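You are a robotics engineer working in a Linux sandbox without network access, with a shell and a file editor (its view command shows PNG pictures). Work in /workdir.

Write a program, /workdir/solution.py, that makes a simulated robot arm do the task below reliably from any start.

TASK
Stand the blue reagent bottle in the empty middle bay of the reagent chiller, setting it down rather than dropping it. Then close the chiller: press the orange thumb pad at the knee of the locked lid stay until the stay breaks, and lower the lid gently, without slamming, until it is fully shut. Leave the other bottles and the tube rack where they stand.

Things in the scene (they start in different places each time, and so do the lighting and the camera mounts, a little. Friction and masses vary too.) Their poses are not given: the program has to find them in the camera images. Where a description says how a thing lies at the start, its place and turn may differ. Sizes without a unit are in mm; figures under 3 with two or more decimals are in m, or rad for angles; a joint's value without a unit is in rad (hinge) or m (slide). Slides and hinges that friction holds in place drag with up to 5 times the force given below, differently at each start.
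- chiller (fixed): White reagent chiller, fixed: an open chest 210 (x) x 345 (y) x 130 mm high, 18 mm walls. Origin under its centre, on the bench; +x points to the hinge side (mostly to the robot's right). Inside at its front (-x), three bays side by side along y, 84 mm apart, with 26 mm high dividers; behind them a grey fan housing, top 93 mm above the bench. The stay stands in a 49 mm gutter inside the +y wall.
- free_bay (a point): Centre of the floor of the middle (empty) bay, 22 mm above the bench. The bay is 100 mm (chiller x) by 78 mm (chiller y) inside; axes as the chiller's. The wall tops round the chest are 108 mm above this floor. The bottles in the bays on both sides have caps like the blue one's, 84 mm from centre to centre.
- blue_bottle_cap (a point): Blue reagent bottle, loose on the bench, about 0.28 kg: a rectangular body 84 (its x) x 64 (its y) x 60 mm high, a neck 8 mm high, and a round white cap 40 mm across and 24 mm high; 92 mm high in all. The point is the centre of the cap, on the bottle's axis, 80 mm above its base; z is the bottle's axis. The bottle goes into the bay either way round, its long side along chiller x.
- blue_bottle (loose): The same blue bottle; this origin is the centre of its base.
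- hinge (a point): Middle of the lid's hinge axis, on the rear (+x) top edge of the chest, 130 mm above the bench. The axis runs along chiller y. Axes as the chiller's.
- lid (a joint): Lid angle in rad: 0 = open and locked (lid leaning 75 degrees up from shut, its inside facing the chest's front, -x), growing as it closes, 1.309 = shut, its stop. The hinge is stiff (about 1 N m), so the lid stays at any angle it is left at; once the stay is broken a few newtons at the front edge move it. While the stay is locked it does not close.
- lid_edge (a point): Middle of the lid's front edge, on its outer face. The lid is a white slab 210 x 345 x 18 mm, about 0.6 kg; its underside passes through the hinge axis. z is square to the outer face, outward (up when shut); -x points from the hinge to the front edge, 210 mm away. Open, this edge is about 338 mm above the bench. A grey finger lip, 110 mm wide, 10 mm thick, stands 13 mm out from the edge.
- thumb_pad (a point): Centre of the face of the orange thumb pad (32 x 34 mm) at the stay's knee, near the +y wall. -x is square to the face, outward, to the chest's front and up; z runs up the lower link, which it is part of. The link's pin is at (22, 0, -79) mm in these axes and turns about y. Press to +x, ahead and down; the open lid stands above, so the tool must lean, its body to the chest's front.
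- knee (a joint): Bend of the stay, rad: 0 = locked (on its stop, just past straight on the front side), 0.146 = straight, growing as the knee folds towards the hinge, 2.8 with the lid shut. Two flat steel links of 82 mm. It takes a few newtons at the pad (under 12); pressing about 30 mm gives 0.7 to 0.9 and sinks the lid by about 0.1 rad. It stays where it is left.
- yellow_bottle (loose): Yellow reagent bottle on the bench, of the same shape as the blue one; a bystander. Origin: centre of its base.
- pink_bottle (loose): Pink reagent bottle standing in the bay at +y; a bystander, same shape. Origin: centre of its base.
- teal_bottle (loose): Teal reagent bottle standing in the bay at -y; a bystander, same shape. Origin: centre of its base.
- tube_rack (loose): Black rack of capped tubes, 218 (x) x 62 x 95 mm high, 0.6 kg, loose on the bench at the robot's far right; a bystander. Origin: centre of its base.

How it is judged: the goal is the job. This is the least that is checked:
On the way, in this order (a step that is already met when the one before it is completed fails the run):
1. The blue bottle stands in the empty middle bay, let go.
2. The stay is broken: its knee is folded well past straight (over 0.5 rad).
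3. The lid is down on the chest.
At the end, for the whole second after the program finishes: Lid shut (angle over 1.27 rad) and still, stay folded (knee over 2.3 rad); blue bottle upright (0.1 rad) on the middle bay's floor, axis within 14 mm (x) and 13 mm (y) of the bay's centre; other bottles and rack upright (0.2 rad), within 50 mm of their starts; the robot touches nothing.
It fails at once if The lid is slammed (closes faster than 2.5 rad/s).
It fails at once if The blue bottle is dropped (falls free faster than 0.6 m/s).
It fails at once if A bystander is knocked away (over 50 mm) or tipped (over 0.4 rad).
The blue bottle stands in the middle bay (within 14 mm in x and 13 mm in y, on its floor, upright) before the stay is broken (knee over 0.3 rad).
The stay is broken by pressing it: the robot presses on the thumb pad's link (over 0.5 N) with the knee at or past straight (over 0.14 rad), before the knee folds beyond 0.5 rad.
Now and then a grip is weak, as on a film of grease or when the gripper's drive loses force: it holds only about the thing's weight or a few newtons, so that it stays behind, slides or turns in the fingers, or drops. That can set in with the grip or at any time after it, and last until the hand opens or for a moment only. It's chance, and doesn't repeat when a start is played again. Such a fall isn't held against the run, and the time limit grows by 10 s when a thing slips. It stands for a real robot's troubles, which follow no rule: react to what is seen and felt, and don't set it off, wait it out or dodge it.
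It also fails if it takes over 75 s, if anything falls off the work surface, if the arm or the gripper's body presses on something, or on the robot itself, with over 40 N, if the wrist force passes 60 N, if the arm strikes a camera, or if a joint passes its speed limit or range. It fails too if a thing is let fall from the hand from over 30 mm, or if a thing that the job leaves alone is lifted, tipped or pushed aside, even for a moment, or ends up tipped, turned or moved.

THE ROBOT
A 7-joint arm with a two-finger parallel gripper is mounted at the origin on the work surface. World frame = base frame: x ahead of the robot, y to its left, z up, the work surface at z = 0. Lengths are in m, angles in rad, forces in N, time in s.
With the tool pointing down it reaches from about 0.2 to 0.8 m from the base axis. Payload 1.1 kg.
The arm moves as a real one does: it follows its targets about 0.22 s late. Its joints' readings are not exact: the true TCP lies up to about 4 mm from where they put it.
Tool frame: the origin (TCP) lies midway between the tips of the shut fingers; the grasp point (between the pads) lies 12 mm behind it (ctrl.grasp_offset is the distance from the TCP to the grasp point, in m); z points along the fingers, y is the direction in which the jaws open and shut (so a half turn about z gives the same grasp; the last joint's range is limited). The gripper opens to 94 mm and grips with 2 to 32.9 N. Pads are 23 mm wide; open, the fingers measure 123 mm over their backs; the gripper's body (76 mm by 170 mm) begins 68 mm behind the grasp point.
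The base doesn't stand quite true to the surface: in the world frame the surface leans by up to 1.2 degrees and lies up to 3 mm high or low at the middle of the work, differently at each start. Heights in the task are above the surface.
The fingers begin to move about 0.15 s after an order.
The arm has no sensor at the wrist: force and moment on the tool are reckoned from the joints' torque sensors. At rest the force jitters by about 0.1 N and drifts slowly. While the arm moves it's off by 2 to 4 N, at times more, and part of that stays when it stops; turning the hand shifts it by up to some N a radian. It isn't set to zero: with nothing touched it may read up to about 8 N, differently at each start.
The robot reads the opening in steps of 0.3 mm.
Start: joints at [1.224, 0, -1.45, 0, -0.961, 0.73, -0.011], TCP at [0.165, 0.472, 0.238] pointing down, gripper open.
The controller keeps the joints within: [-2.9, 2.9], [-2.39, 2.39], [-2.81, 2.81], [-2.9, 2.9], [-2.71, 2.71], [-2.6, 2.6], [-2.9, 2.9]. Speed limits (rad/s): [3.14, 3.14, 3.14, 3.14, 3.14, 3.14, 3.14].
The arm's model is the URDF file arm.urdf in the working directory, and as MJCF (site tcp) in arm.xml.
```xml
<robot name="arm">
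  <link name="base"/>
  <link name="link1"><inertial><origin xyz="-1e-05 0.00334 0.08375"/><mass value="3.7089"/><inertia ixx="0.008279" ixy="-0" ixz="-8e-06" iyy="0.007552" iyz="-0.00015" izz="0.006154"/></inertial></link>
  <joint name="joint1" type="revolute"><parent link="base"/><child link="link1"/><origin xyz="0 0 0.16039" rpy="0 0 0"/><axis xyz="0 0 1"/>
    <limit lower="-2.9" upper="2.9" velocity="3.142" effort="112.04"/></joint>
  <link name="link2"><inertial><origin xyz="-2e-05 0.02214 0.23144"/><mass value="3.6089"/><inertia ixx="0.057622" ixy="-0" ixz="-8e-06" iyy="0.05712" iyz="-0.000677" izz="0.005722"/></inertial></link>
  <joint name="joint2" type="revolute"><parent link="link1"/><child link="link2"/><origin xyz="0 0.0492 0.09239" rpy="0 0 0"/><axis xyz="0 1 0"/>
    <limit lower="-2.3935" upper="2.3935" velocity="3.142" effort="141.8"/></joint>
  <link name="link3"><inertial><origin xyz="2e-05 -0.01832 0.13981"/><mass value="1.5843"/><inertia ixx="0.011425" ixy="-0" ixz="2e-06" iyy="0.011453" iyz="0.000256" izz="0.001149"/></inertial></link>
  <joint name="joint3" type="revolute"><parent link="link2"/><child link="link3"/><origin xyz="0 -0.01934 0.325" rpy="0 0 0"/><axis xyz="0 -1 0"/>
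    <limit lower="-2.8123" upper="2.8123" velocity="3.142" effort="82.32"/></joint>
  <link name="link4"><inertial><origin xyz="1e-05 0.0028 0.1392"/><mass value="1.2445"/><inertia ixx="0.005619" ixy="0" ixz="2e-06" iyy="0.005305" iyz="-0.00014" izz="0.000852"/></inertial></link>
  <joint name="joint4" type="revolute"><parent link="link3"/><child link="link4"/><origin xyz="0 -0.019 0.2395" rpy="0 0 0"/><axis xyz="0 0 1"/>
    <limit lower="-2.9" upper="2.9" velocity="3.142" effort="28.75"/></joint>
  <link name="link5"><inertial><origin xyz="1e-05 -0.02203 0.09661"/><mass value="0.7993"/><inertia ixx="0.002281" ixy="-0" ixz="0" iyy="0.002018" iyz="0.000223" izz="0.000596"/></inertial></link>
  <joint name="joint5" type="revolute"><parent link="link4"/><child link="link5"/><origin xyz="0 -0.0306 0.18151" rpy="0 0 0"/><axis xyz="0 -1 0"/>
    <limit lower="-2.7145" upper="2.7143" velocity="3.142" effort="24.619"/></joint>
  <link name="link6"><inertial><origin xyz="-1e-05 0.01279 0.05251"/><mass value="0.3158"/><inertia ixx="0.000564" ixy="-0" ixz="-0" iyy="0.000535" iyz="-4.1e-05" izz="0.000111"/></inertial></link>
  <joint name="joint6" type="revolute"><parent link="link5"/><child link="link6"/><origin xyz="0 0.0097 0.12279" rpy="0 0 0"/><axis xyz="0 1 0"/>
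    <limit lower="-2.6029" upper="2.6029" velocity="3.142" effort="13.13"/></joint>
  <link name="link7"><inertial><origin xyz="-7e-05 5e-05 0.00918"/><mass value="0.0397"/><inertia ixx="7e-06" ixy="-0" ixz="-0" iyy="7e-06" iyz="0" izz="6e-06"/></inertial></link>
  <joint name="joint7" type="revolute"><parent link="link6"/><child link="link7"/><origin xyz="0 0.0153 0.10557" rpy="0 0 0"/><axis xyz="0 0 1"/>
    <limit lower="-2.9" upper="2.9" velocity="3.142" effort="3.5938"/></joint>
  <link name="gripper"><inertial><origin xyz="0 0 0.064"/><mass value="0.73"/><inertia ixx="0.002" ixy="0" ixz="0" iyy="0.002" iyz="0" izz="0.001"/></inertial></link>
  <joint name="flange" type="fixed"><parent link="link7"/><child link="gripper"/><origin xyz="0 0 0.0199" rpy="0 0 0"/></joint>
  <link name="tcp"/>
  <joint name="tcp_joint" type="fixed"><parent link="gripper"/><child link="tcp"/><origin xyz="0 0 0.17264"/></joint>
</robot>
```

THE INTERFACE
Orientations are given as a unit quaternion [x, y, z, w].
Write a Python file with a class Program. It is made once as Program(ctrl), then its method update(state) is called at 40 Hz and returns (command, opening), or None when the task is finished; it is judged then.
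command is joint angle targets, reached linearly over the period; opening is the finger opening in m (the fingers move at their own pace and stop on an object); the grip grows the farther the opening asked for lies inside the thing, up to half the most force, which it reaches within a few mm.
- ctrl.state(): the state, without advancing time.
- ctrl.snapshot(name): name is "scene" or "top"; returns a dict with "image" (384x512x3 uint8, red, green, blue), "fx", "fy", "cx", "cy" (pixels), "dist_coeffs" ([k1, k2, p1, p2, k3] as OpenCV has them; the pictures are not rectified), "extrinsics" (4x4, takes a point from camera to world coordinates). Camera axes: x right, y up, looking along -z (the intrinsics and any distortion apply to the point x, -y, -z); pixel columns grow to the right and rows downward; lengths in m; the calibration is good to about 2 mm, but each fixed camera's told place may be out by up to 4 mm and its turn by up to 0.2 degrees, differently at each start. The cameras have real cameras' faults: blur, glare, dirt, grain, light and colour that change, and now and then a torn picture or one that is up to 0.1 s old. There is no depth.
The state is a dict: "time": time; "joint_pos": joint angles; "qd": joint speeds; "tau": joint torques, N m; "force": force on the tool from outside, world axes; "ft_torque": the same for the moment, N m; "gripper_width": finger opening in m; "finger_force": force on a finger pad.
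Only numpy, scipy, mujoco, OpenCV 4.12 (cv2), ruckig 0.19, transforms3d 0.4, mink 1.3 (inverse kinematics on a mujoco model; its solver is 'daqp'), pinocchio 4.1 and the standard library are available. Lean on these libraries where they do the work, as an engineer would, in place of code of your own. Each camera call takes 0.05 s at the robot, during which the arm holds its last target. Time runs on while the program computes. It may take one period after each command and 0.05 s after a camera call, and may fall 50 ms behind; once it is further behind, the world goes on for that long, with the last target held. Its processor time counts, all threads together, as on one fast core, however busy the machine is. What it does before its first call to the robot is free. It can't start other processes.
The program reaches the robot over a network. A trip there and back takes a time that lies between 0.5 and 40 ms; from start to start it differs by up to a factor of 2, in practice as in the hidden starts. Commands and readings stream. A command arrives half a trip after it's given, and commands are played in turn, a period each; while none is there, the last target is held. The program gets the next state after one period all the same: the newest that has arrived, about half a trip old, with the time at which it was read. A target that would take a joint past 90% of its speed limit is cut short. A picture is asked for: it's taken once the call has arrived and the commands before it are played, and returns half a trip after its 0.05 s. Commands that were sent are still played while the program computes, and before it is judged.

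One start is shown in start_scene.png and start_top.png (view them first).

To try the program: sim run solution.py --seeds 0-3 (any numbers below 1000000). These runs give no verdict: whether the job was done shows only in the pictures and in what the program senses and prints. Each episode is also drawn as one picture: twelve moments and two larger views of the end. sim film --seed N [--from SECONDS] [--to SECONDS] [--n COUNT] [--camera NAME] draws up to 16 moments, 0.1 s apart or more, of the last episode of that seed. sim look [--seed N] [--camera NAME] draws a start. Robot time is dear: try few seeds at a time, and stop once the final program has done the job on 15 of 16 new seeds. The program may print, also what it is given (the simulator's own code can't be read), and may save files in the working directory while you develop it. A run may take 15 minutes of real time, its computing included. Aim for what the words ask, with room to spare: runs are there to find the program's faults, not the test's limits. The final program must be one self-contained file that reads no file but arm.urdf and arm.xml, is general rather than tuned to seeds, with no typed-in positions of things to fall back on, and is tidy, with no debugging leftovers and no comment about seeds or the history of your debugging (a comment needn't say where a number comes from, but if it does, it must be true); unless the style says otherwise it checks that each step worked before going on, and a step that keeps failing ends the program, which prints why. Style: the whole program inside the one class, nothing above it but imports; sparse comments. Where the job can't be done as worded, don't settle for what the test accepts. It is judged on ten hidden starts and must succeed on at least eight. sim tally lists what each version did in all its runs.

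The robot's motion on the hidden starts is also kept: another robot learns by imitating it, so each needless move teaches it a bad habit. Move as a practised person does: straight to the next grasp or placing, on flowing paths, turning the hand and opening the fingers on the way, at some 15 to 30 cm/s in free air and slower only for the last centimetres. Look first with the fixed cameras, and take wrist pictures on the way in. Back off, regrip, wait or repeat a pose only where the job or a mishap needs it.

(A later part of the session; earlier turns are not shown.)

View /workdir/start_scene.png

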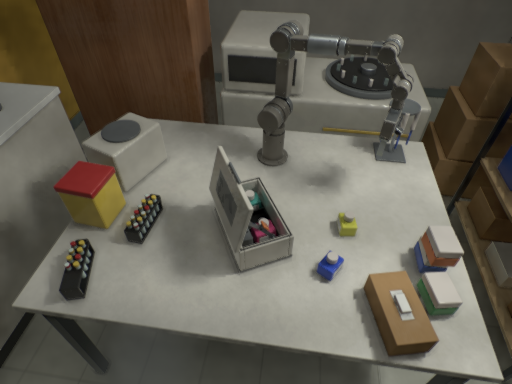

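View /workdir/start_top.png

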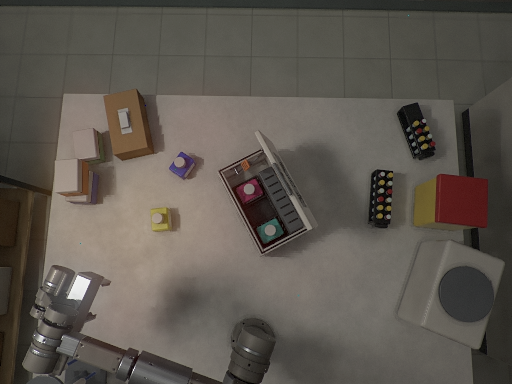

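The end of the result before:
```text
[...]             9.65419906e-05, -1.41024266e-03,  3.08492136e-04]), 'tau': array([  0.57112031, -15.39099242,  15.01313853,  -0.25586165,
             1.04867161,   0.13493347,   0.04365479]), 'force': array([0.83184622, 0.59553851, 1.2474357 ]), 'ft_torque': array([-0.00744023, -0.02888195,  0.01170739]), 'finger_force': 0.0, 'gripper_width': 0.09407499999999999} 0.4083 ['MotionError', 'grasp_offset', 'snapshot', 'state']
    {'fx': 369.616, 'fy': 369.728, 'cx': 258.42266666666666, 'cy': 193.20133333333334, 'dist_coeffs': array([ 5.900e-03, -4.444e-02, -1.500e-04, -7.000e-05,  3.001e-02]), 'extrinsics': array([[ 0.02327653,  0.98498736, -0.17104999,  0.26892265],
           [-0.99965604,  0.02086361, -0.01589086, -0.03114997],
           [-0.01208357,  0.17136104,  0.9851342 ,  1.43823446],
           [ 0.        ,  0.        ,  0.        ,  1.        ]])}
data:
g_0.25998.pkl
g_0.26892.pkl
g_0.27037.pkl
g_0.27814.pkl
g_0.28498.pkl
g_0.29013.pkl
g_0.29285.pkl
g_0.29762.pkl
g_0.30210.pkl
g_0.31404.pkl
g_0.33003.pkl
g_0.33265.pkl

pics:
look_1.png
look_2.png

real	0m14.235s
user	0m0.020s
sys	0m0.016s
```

```bash
cd /workdir; i=0; for t in $(grep TAG dev/grab.log | awk '{print $2}'); do mv data/g_$t.pkl data/s$i.pkl; i=$((i+1)); done
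cat > dev/mont.py <<'E'
import pickle,cv2,numpy as np,sys
def load(i): return pickle.load(open(f'/workdir/data/s{i}.pkl','rb'))
def mont(ims,c):
    while len(ims)%c: ims.append(ims[0]*0)
    return np.vstack([np.hstack(ims[i:i+c]) for i in range(0,len(ims),c)])
if __name__=='__main__':
  for n,box in (('top',(100,340,100,290)),('scene',(180,420,130,320))):
    ims=[cv2.resize(load(i)[n][0]['image'][box[2]:box[3],box[0]:box[1],::-1],None,fx=2,fy=2,interpolation=cv2.INTER_CUBIC) for i in range(12)]
    cv2.imwrite(f'/workdir/dev/m_{n}.png',mont(ims,4))
  d=load(0)
  f=lambda n,b:cv2.resize(np.mean([s['image'] for s in d[n]],0).astype('uint8')[b[2]:b[3],b[0]:b[1],::-1],None,fx=6,fy=6,interpolation=cv2.INTER_CUBIC)
  cv2.imwrite('/workdir/dev/z.png',np.vstack([f('top',(140,340,120,270)),f('scene',(180,380,140,290))]))
E
python dev/mont.py
```

View /workdir/dev/m_top.png

View /workdir/dev/m_scene.png

View /workdir/dev/z.png

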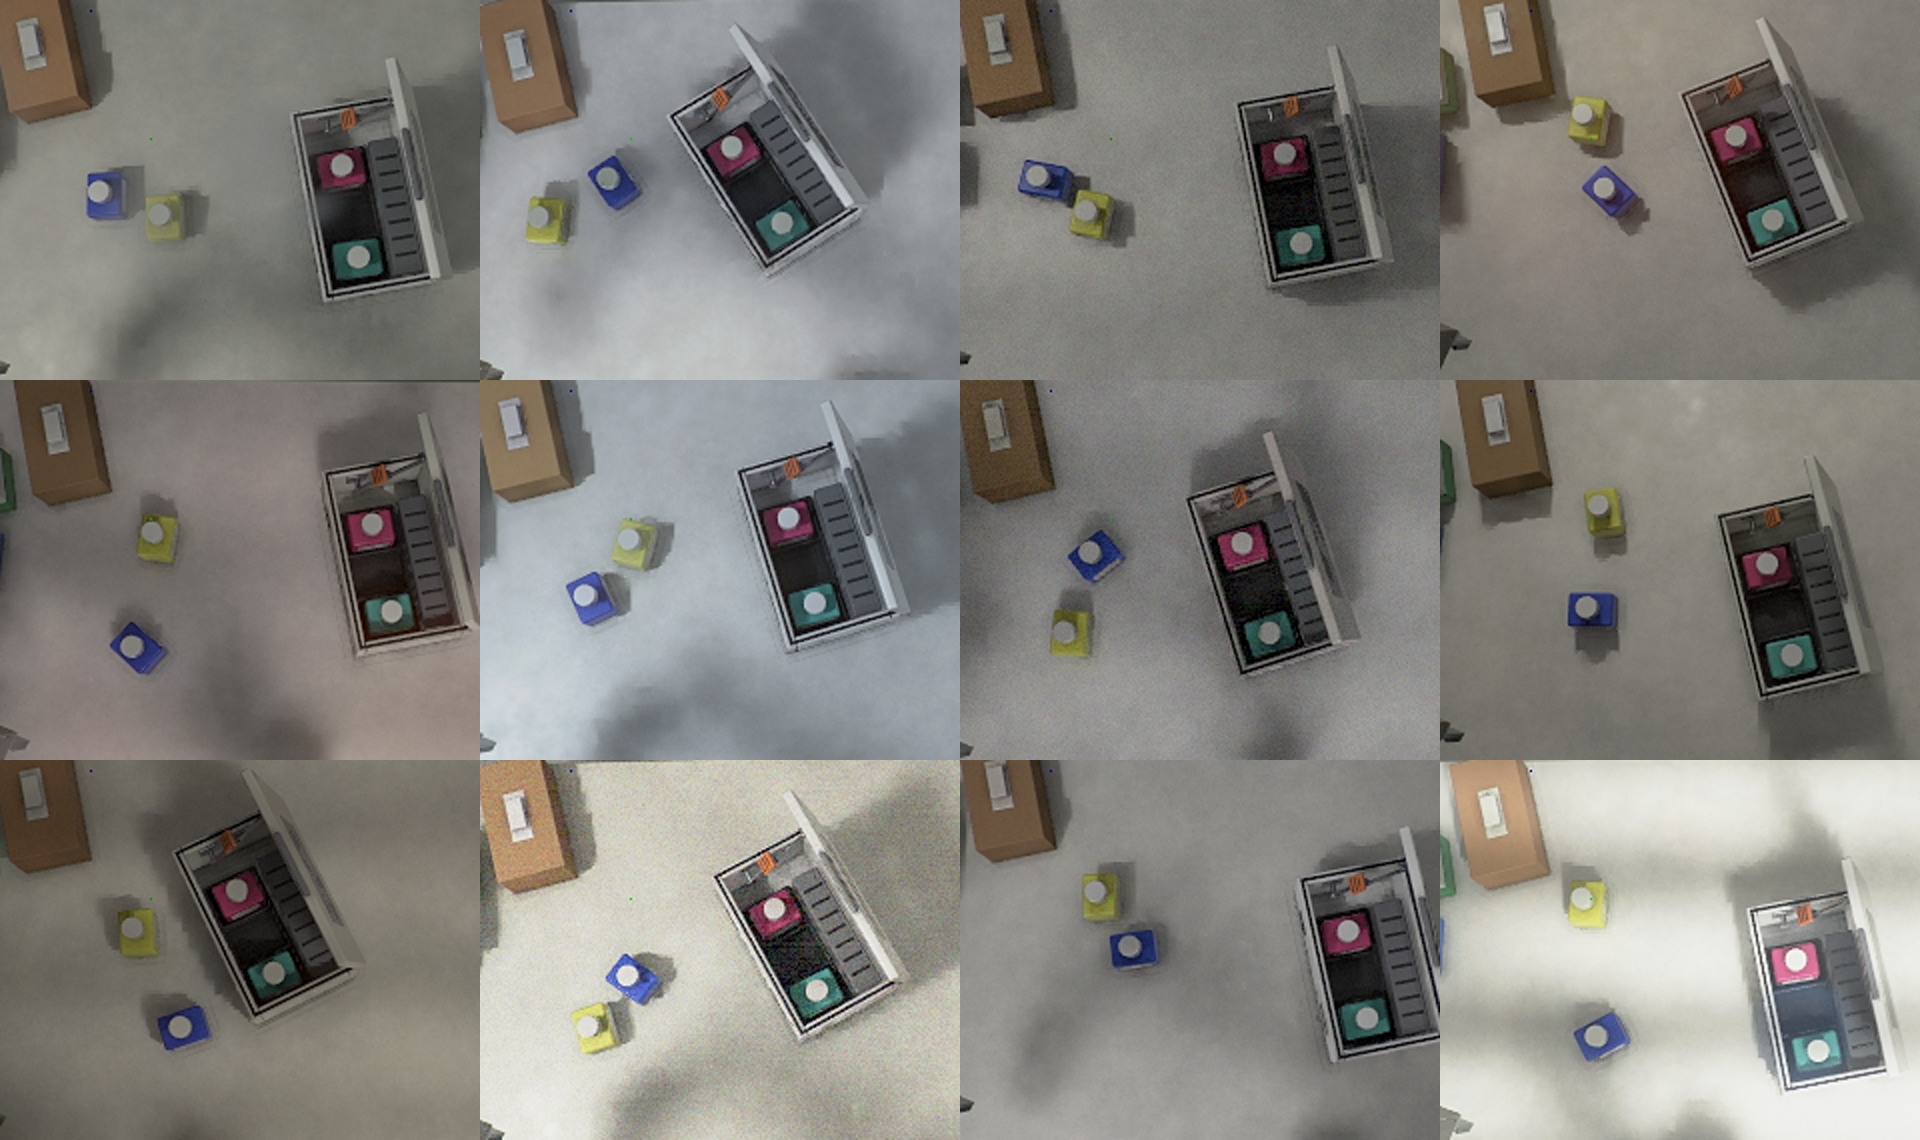

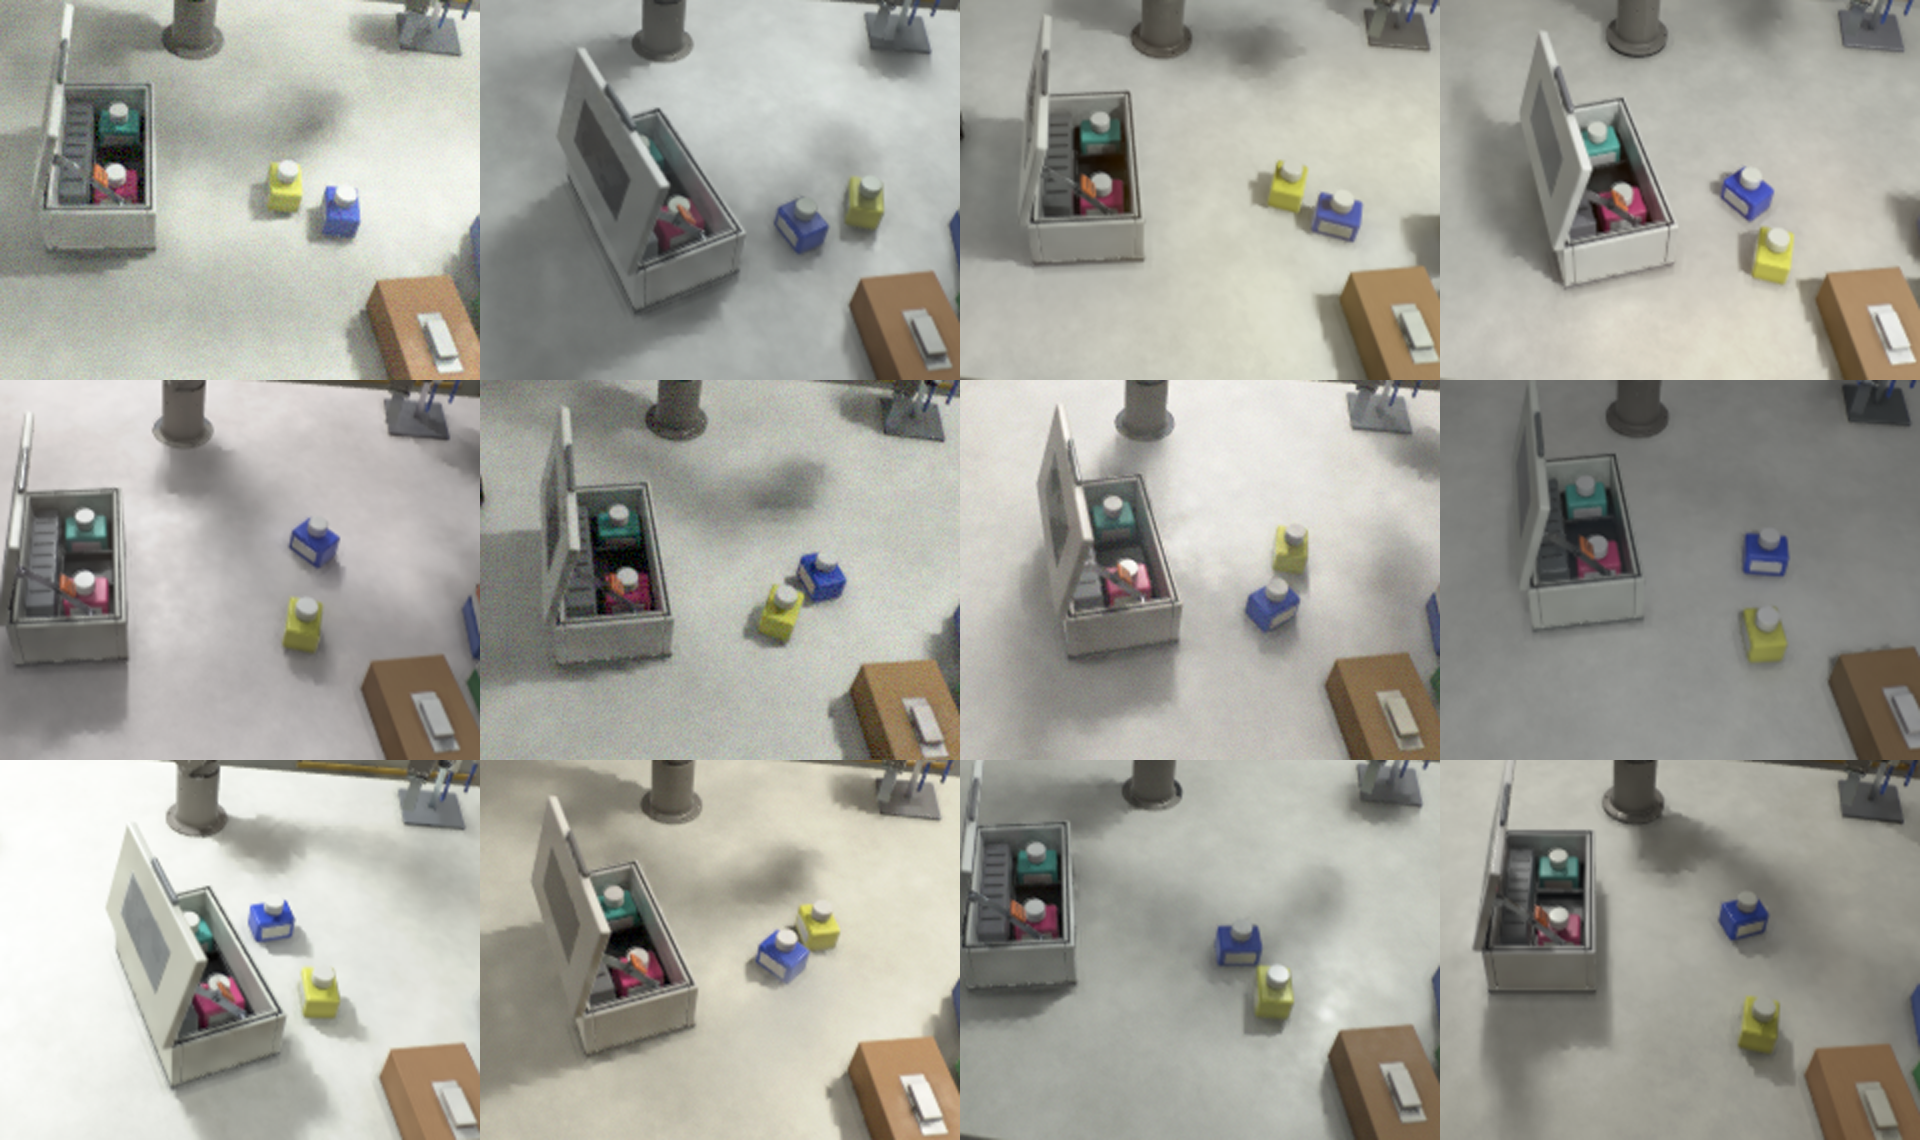

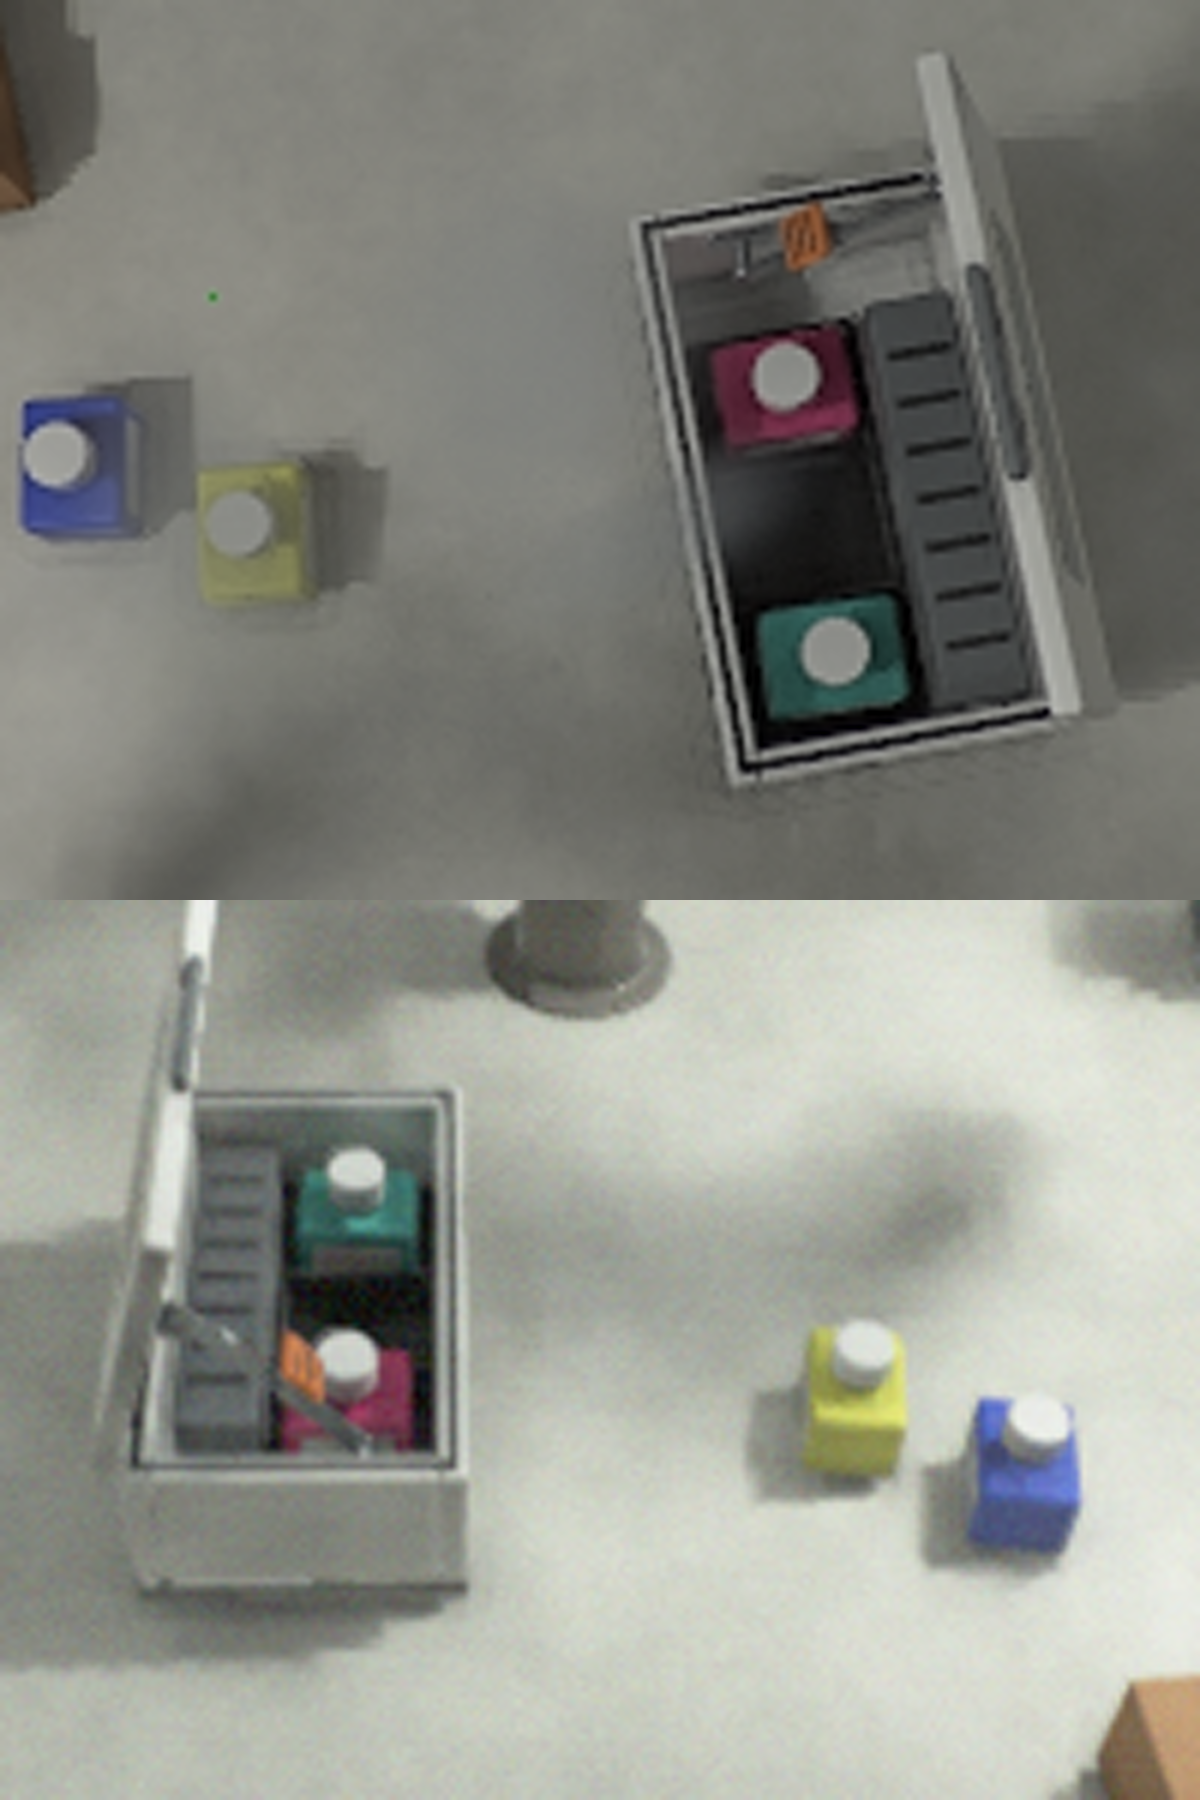

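```bash
cd /workdir; cat > dev/geo.py <<'E'
import numpy as np, cv2, sys, pickle
sys.path.insert(0,'/workdir/dev')
from mont import *
from scipy.spatial.transform import Rotation as Rot
from scipy.ndimage import map_coordinates as mc
from scipy.optimize import least_squares
def T(p=(0,0,0),r=(0,0,0)):
    M=np.eye(4);M[:3,:3]=Rot.from_rotvec(r).as_matrix();M[:3,3]=p;return M
def ap(M,P): return P@M[:3,:3].T+M[:3,3]
def proj(c,P,E=None):
    E=c['extrinsics'] if E is None else E
    q=(P-E[:3,3])@E[:3,:3];x=q[...,0]/-q[...,2];y=q[...,1]/q[...,2]
    k1,k2,p1,p2,k3=c['dist_coeffs'];r=x*x+y*y;g=1+r*(k1+r*(k2+r*k3))
    return np.stack([c['fx']*(x*g+2*p1*x*y+p2*(r+2*x*x))+c['cx'],c['fy']*(y*g+p1*(r+2*y*y)+2*p2*x*y)+c['cy']],-1)
def back(c,uv,z):
    K=np.array([[c['fx'],0,c['cx']],[0,c['fy'],c['cy']],[0,0,1]])
    x,y=cv2.undistortPoints(np.array(uv,float).reshape(1,1,2),K,c['dist_coeffs']).ravel()
    E=c['extrinsics'];d=E[:3,:3]@[x,-y,-1];return E[:3,3]+d*(z-E[2,3])/d[2]
def view(d,n):
    c=dict(d[n][0]);im=np.median([s['image'] for s in d[n][:3]],0).astype('f4')
    g=np.median(im[130:280,130:380].reshape(-1,3),0);c['im']=im/g;c['g']=g;return c
def fit(i,hx=.096,hy=.1635,z=.131,free=False):
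    d=load(i);C=[view(d,'top'),view(d,'scene')];t=C[0]
    hsv=cv2.cvtColor(cv2.GaussianBlur(t['im'],(0,0),.8),cv2.COLOR_RGB2HSV)
    ps=[]
    for h in (335,172):
        m=(abs((hsv[...,0]-h+180)%360-180)<18)&(hsv[...,1]>.4)&(hsv[...,2]>.3);m[:,350:]=0;m[:,:180]=0
        n,l,s,ce=cv2.connectedComponentsWithStats(m.astype('u1'));k=1+s[1:,4].argmax()
        ps.append(back(t,ce[k],.08))
    v=ps[0]-ps[1];yaw=np.arctan2(v[1],v[0])-np.pi/2
    M=T((ps[0]+ps[1])/2*[1,1,0],(0,0,yaw))@T((.034,.026,0))
    s=np.linspace(0,1,24)
    def model(x):
        a,b=hx+x[18],hy+x[19]
        P=np.vstack([np.c_[-a+0*s,(2*s-1)*(b-.012),0*s],np.c_[-a+.012+s*.14,b+0*s,0*s],np.c_[-a+.012+s*.14,-b+0*s,0*s]]);P[:,2]=z
        return P
    tg=np.repeat([[0,1,0],[1,0,0],[1,0,0]],24,0)
    pose=lambda x:M@T(x[:3],x[3:6]); cam=lambda x,k:C[k]['extrinsics']@T(x[6+6*k:9+6*k],x[9+6*k:12+6*k])
    sig=np.r_[.05,.05,.004,.01,.01,.2,([.002]*3+[.0015]*3)*2,[.005 if free else 1e-6]*2]
    x=np.zeros(20)
    for R in (4,3,2,1.5):
        obs=[]
        for k,c in enumerate(C):
            P=model(x);u=proj(c,ap(pose(x),P),cam(x,k));e=proj(c,ap(pose(x),P+tg*.001),cam(x,k))-u;n=e[:,::-1]*[1,-1];n/=np.linalg.norm(n,axis=1)[:,None]
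            o=np.arange(-R,R+.01,.1);L=c['im'].mean(2)
            f=lambda dd:mc(L,(u[:,None]+n[:,None]*(o+dd)[None,:,None])[...,::-1].transpose(2,0,1),order=3)
            r=np.minimum(f(-1.5),f(1.5))-f(0); r2=(f(-1.3)+f(1.3))/2-f(0)
            r2[r<0]=0;j=r2.argmax(1);ok=r2.max(1)>.08
            obs.append((ok,u+n*o[j][:,None],n))
        def res(x):
            return np.concatenate([((proj(C[k],ap(pose(x),model(x)),cam(x,k))-u)*n).sum(1)[ok]/.4 for k,(ok,u,n) in enumerate(obs)]+[x/sig])
        r=least_squares(res,x,loss='soft_l1',x_scale=sig);x=r.x
    for k in (0,1):C[k]['E0']=C[k]['extrinsics'];E=cam(x,k);C[k]['E']=E
    return C,pose(x),x,np.median(abs(r.fun))*.4,[o[0].sum() for o in obs]
if __name__=='__main__':
    np.set_printoptions(precision=1,suppress=True,linewidth=200)
    F=[]
    for i in range(12):
        _,_,x,e,n=fit(i,free=True);C,M,x2,e2,n=fit(i);F.append((C,M))
        print(i,M[:3,3]*1e3,Rot.from_matrix(M[:3,:3]).as_euler('xyz',degrees=True),x2[:2]*1e3,'size',x[18:]*1e3,'%.2f %.2f'%(e,e2),n,x2[6:9]*1e3,x2[12:15]*1e3)
    pickle.dump(F,open('/workdir/dev/F.pkl','wb'))
    out=[]
    for z in (.131,.114,.048):
        X,Y=np.meshgrid(np.arange(-130,130,.4),np.arange(200,-200,-.4));P=np.stack([X/1e3,Y/1e3,0*X+z],-1)
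        a=np.mean([cv2.remap(C[0]['im'],proj(C[0],ap(M,P),C[0]['E']).astype('f4'),None,cv2.INTER_CUBIC) for C,M in F],0)
        a=np.clip(np.maximum(a,0)**.6*190,0,255).astype('u1')[...,::-1].copy()
        for v in range(-100,101,50):cv2.line(a,(int((v+130)/.4),0),(int((v+130)/.4),30),(0,255,0))
        for v in range(-150,151,50):cv2.line(a,(0,int((200-v)/.4)),(30,int((200-v)/.4)),(0,255,0))
        out.append(a)
    cv2.imwrite('/workdir/dev/z.png',np.hstack(out))
E
python dev/geo.py
```

View /workdir/dev/z.png

```text
0 [ 503.2 -119.9    2.5] [ -0.    0.5 -79.9] [-6.5 -5.6] size [ 0.1 -0.7] 0.03 0.04 [np.int64(72), np.int64(72)] [-0.  -1.5  0.8] [-0.3 -3.   0.2]
1 [568.1  31.5  -2.6] [ -1.    0.2 -58.5] [-5.2  5.7] size [0.  0.2] 0.01 0.02 [np.int64(72), np.int64(57)] [ 1.8  1.4 -0.3] [ 2.2  1.4 -0.2]
2 [532.8 -89.7   1.2] [  0.5   0.7 -78.2] [-6.1 -0.5] size [0.1 0.1] 0.09 0.10 [np.int64(72), np.int64(72)] [-1.3 -0.4 -0.2] [-1.4 -0.1  0.1]
3 [554.9 -19.   -1.1] [  1.1   0.1 -66.8] [-13.1   0.4] size [0.1 0.1] 0.09 0.09 [np.int64(72), np.int64(66)] [-0.5  0.3 -0.3] [-0.4  0.7  0.1]
4 [ 557.5 -155.9    0.8] [ -1.    0.  -78.4] [ 9.  -4.7] size [-0.1 -0.6] 0.04 0.07 [np.int64(72), np.int64(59)] [ 0.9 -0.9  1.3] [ 0.8 -2.5  0. ]
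5 [557.4 -70.9  -2.1] [ -0.2   0.8 -73.7] [-3.8  1.1] size [ 0.  -0.3] 0.09 0.10 [np.int64(72), np.int64(72)] [ 1.  -0.   0.8] [ 0.9 -0.4  0. ]
6 [523.3 -15.8   0.7] [ -0.8   0.5 -71.6] [-6.5  1.6] size [0.  0.4] 0.10 0.10 [np.int64(72), np.int64(67)] [-0.1  0.9 -0.5] [ 0.   0.9 -0.5]
7 [474.1 -73.7   0.4] [  0.5   0.4 -75. ] [-5.  -2.8] size [ 0.1 -0.5] 0.10 0.10 [np.int64(72), np.int64(69)] [-1.  -1.4  0.9] [-1.2 -1.8  0.3]
8 [584.3  53.5  -0.8] [ -0.3   0.1 -62.2] [ 5.4 10.8] size [-0.1  0.6] 0.01 0.02 [np.int64(72), np.int64(58)] [-0.5  1.6 -0.7] [-0.2  2.1 -0.6]
9 [561.4 -41.7  -1.8] [ -0.5   0.3 -62.5] [-5.9  0.9] size [ 0.1 -0.5] 0.04 0.02 [np.int64(72), np.int64(65)] [-0.5 -0.7  1.6] [-0.7 -1.2  0.1]
10 [ 484.1 -209.1   -2.1] [ -0.8   0.3 -76.9] [-1.4 -0.5] size [ 0.  -0.1] 0.10 0.10 [np.int64(72), np.int64(70)] [-1.   0.2  0.3] [-0.9  0.3 -0.1]
Traceback (most recent call last):
  File "/workdir/dev/geo.py", line 59, in <module>
    _,_,x,e,n=fit(i,free=True);C,M,x2,e2,n=fit(i);F.append((C,M))
              ~~~^^^^^^^^^^^^^
  File "/workdir/dev/geo.py", line 28, in fit
    n,l,s,ce=cv2.connectedComponentsWithStats(m.astype('u1'));k=1+s[1:,4].argmax()
                                                                  ~~~~~~~~~~~~~~^^
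ValueError: attempt to get argmax of an empty sequence
```

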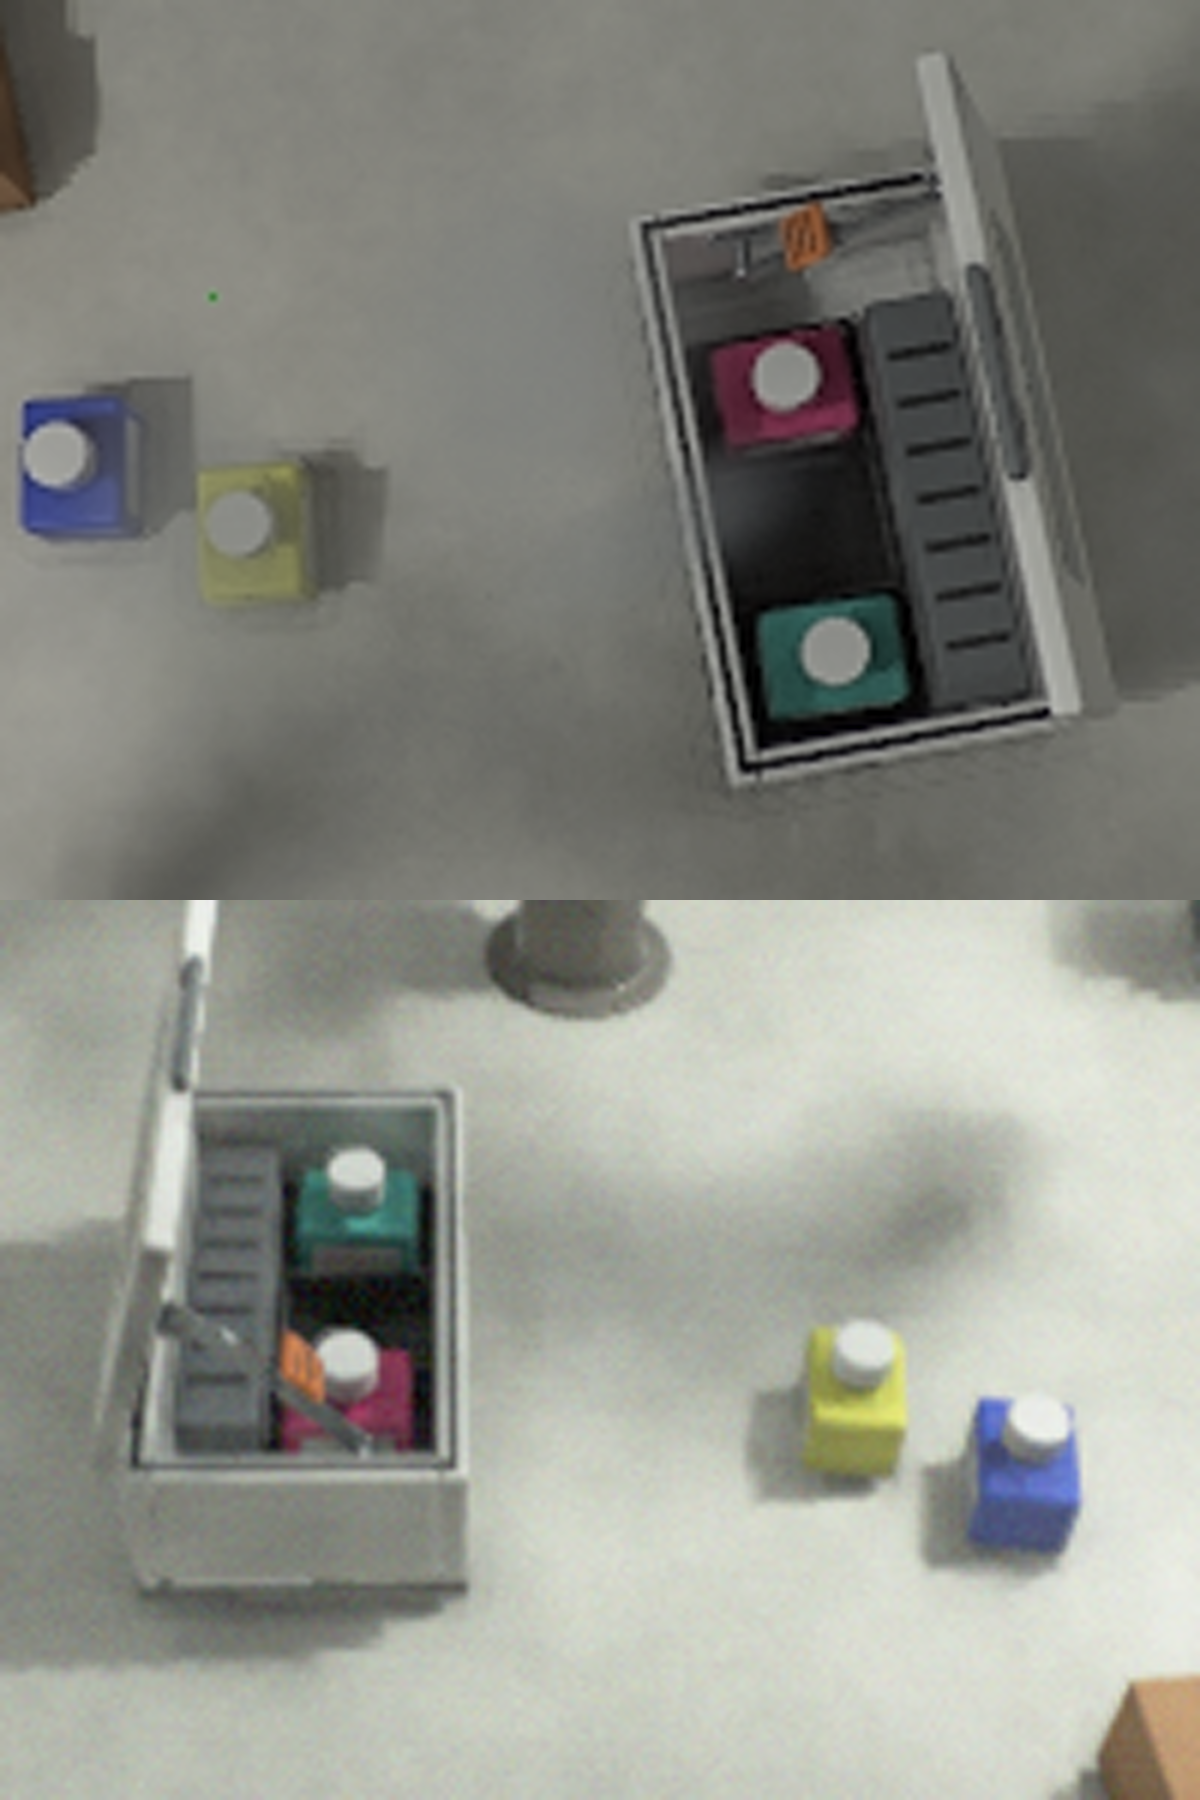

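```bash
cd /workdir; sed -i 's/hsv\[...,1\]>.4/hsv[...,1]>.25/' dev/geo.py; python dev/geo.py | tail -2
cat > dev/g2.py <<'E'
from geo import *
np.set_printoptions(precision=1,suppress=True,linewidth=200)
F=pickle.load(open('/workdir/dev/F.pkl','rb'))
out=[]
for y in (.135,):
    X,Z=np.meshgrid(np.arange(-130,130,.4),np.arange(380,-20,-.4));P=np.stack([X/1e3,0*X+y,Z/1e3],-1)
    for S in ((0,2,4,10,11),(2,)):
        a=np.mean([cv2.remap(F[i][0][1]['im'],proj(F[i][0][1],ap(F[i][1],P),F[i][0][1]['E']).astype('f4'),None,cv2.INTER_CUBIC) for i in S],0)
        a=np.clip(np.maximum(a,0)**.8*190,0,255).astype('u1')[...,::-1].copy();out.append(a)
cv2.imwrite('/workdir/dev/z2.png',np.hstack(out))
for C,M in F:
    uv=[]
    for c in C:
        u=proj(c,ap(M,np.array([-.01,.135,.16])),c['E']).round().astype(int);p=c['im'][u[1]-12:u[1]+13,u[0]-12:u[0]+13]
        h=cv2.cvtColor(p,cv2.COLOR_RGB2HSV);m=(h[...,0]>8)&(h[...,0]<45)&(h[...,1]>.35)
        yy,xx=np.nonzero(m);uv.append([xx.mean()+u[0]-12,yy.mean()+u[1]-12])
    r=least_squares(lambda p:np.concatenate([proj(c,ap(M,p),c['E'])-u for c,u in zip(C,uv)]),[0,.13,.16])
    caps=[]
    c=C[0]
    for y in (.058,-.11):
        X,Y=np.meshgrid(np.arange(-28,28.1,.5),np.arange(-28,28.1,.5));P=np.stack([X/1e3-.034,Y/1e3+y,0*X+.114],-1)
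        a=cv2.remap(c['im'],proj(c,ap(M,P),c['E']).astype('f4'),None,cv2.INTER_CUBIC).min(2)
        m=(a>(np.percentile(a,85)+np.percentile(a,25))/2)&(X**2+Y**2<28**2);caps+=list(P[m].mean(0)[:2]*1e3)
    print(r.x*1e3,r.fun,np.array(caps))
E
cd dev; python g2.py
```

View /workdir/dev/z.png

View /workdir/dev/z2.png

```text
10 [ 484.1 -209.    -2.1] [ -0.8   0.3 -76.9] [-1.9 -0.7] size [ 0.  -0.1] 0.10 0.10 [np.int64(72), np.int64(70)] [-1.   0.2  0.4] [-1.   0.3 -0.1]
11 [ 441.7 -128.3   -2.3] [  0.1  -0.2 -79.5] [8.7 3.2] size [-0.1 -0. ] 0.01 0.02 [np.int64(72), np.int64(64)] [0.5 0.5 0. ] [0.6 0.5 0. ]
[ -5.6 127.2 178.5] [ 0.2 -0.   0.2  0. ] [ -28.7   62.   -30.6 -105.2]
[ -5.  127.4 181.3] [ 0.2 -0.   0.2 -0. ] [ -32.7   58.6  -30.4 -110.9]
[ -8.5 127.2 181.8] [-0.5  0.1 -0.5 -0. ] [ -30.    61.1  -32.5 -106.7]
[ -3.3 130.8 173.3] [ 1.3 -0.1  1.3  0. ] [ -33.3   60.   -28.5 -109.6]
[ -5.9 127.8 181.6] [-0.1  0.  -0.1 -0. ] [ -29.7   57.9  -27.8 -108.3]
[ -4.8 128.7 174.8] [ 0.2 -0.   0.2  0. ] [ -34.4   58.8  -34.8 -104.8]
[ -6.  127.1 177.9] [ 0.1 -0.   0.1 -0. ] [ -26.5   59.8  -28.8 -110.5]
[ -5.3 128.7 182.3] [ 0.2 -0.   0.2  0. ] [ -32.2   62.7  -28.1 -107.4]
[ -5.5 128.1 180.6] [-0.1  0.  -0.1  0. ] [ -27.5   57.4  -33.3 -108.8]
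[ -6.1 127.9 179.8] [-0.1  0.  -0.1 -0. ] [ -29.2   62.   -34.5 -108.2]
[ -5.5 126.9 181.4] [ 0.1 -0.   0.1  0. ] [ -31.3   57.4  -31.8 -105.1]
[ -5.6 127.1 180.8] [ 0.1 -0.   0.1  0. ] [ -33.    61.6  -26.4 -107.4]
```

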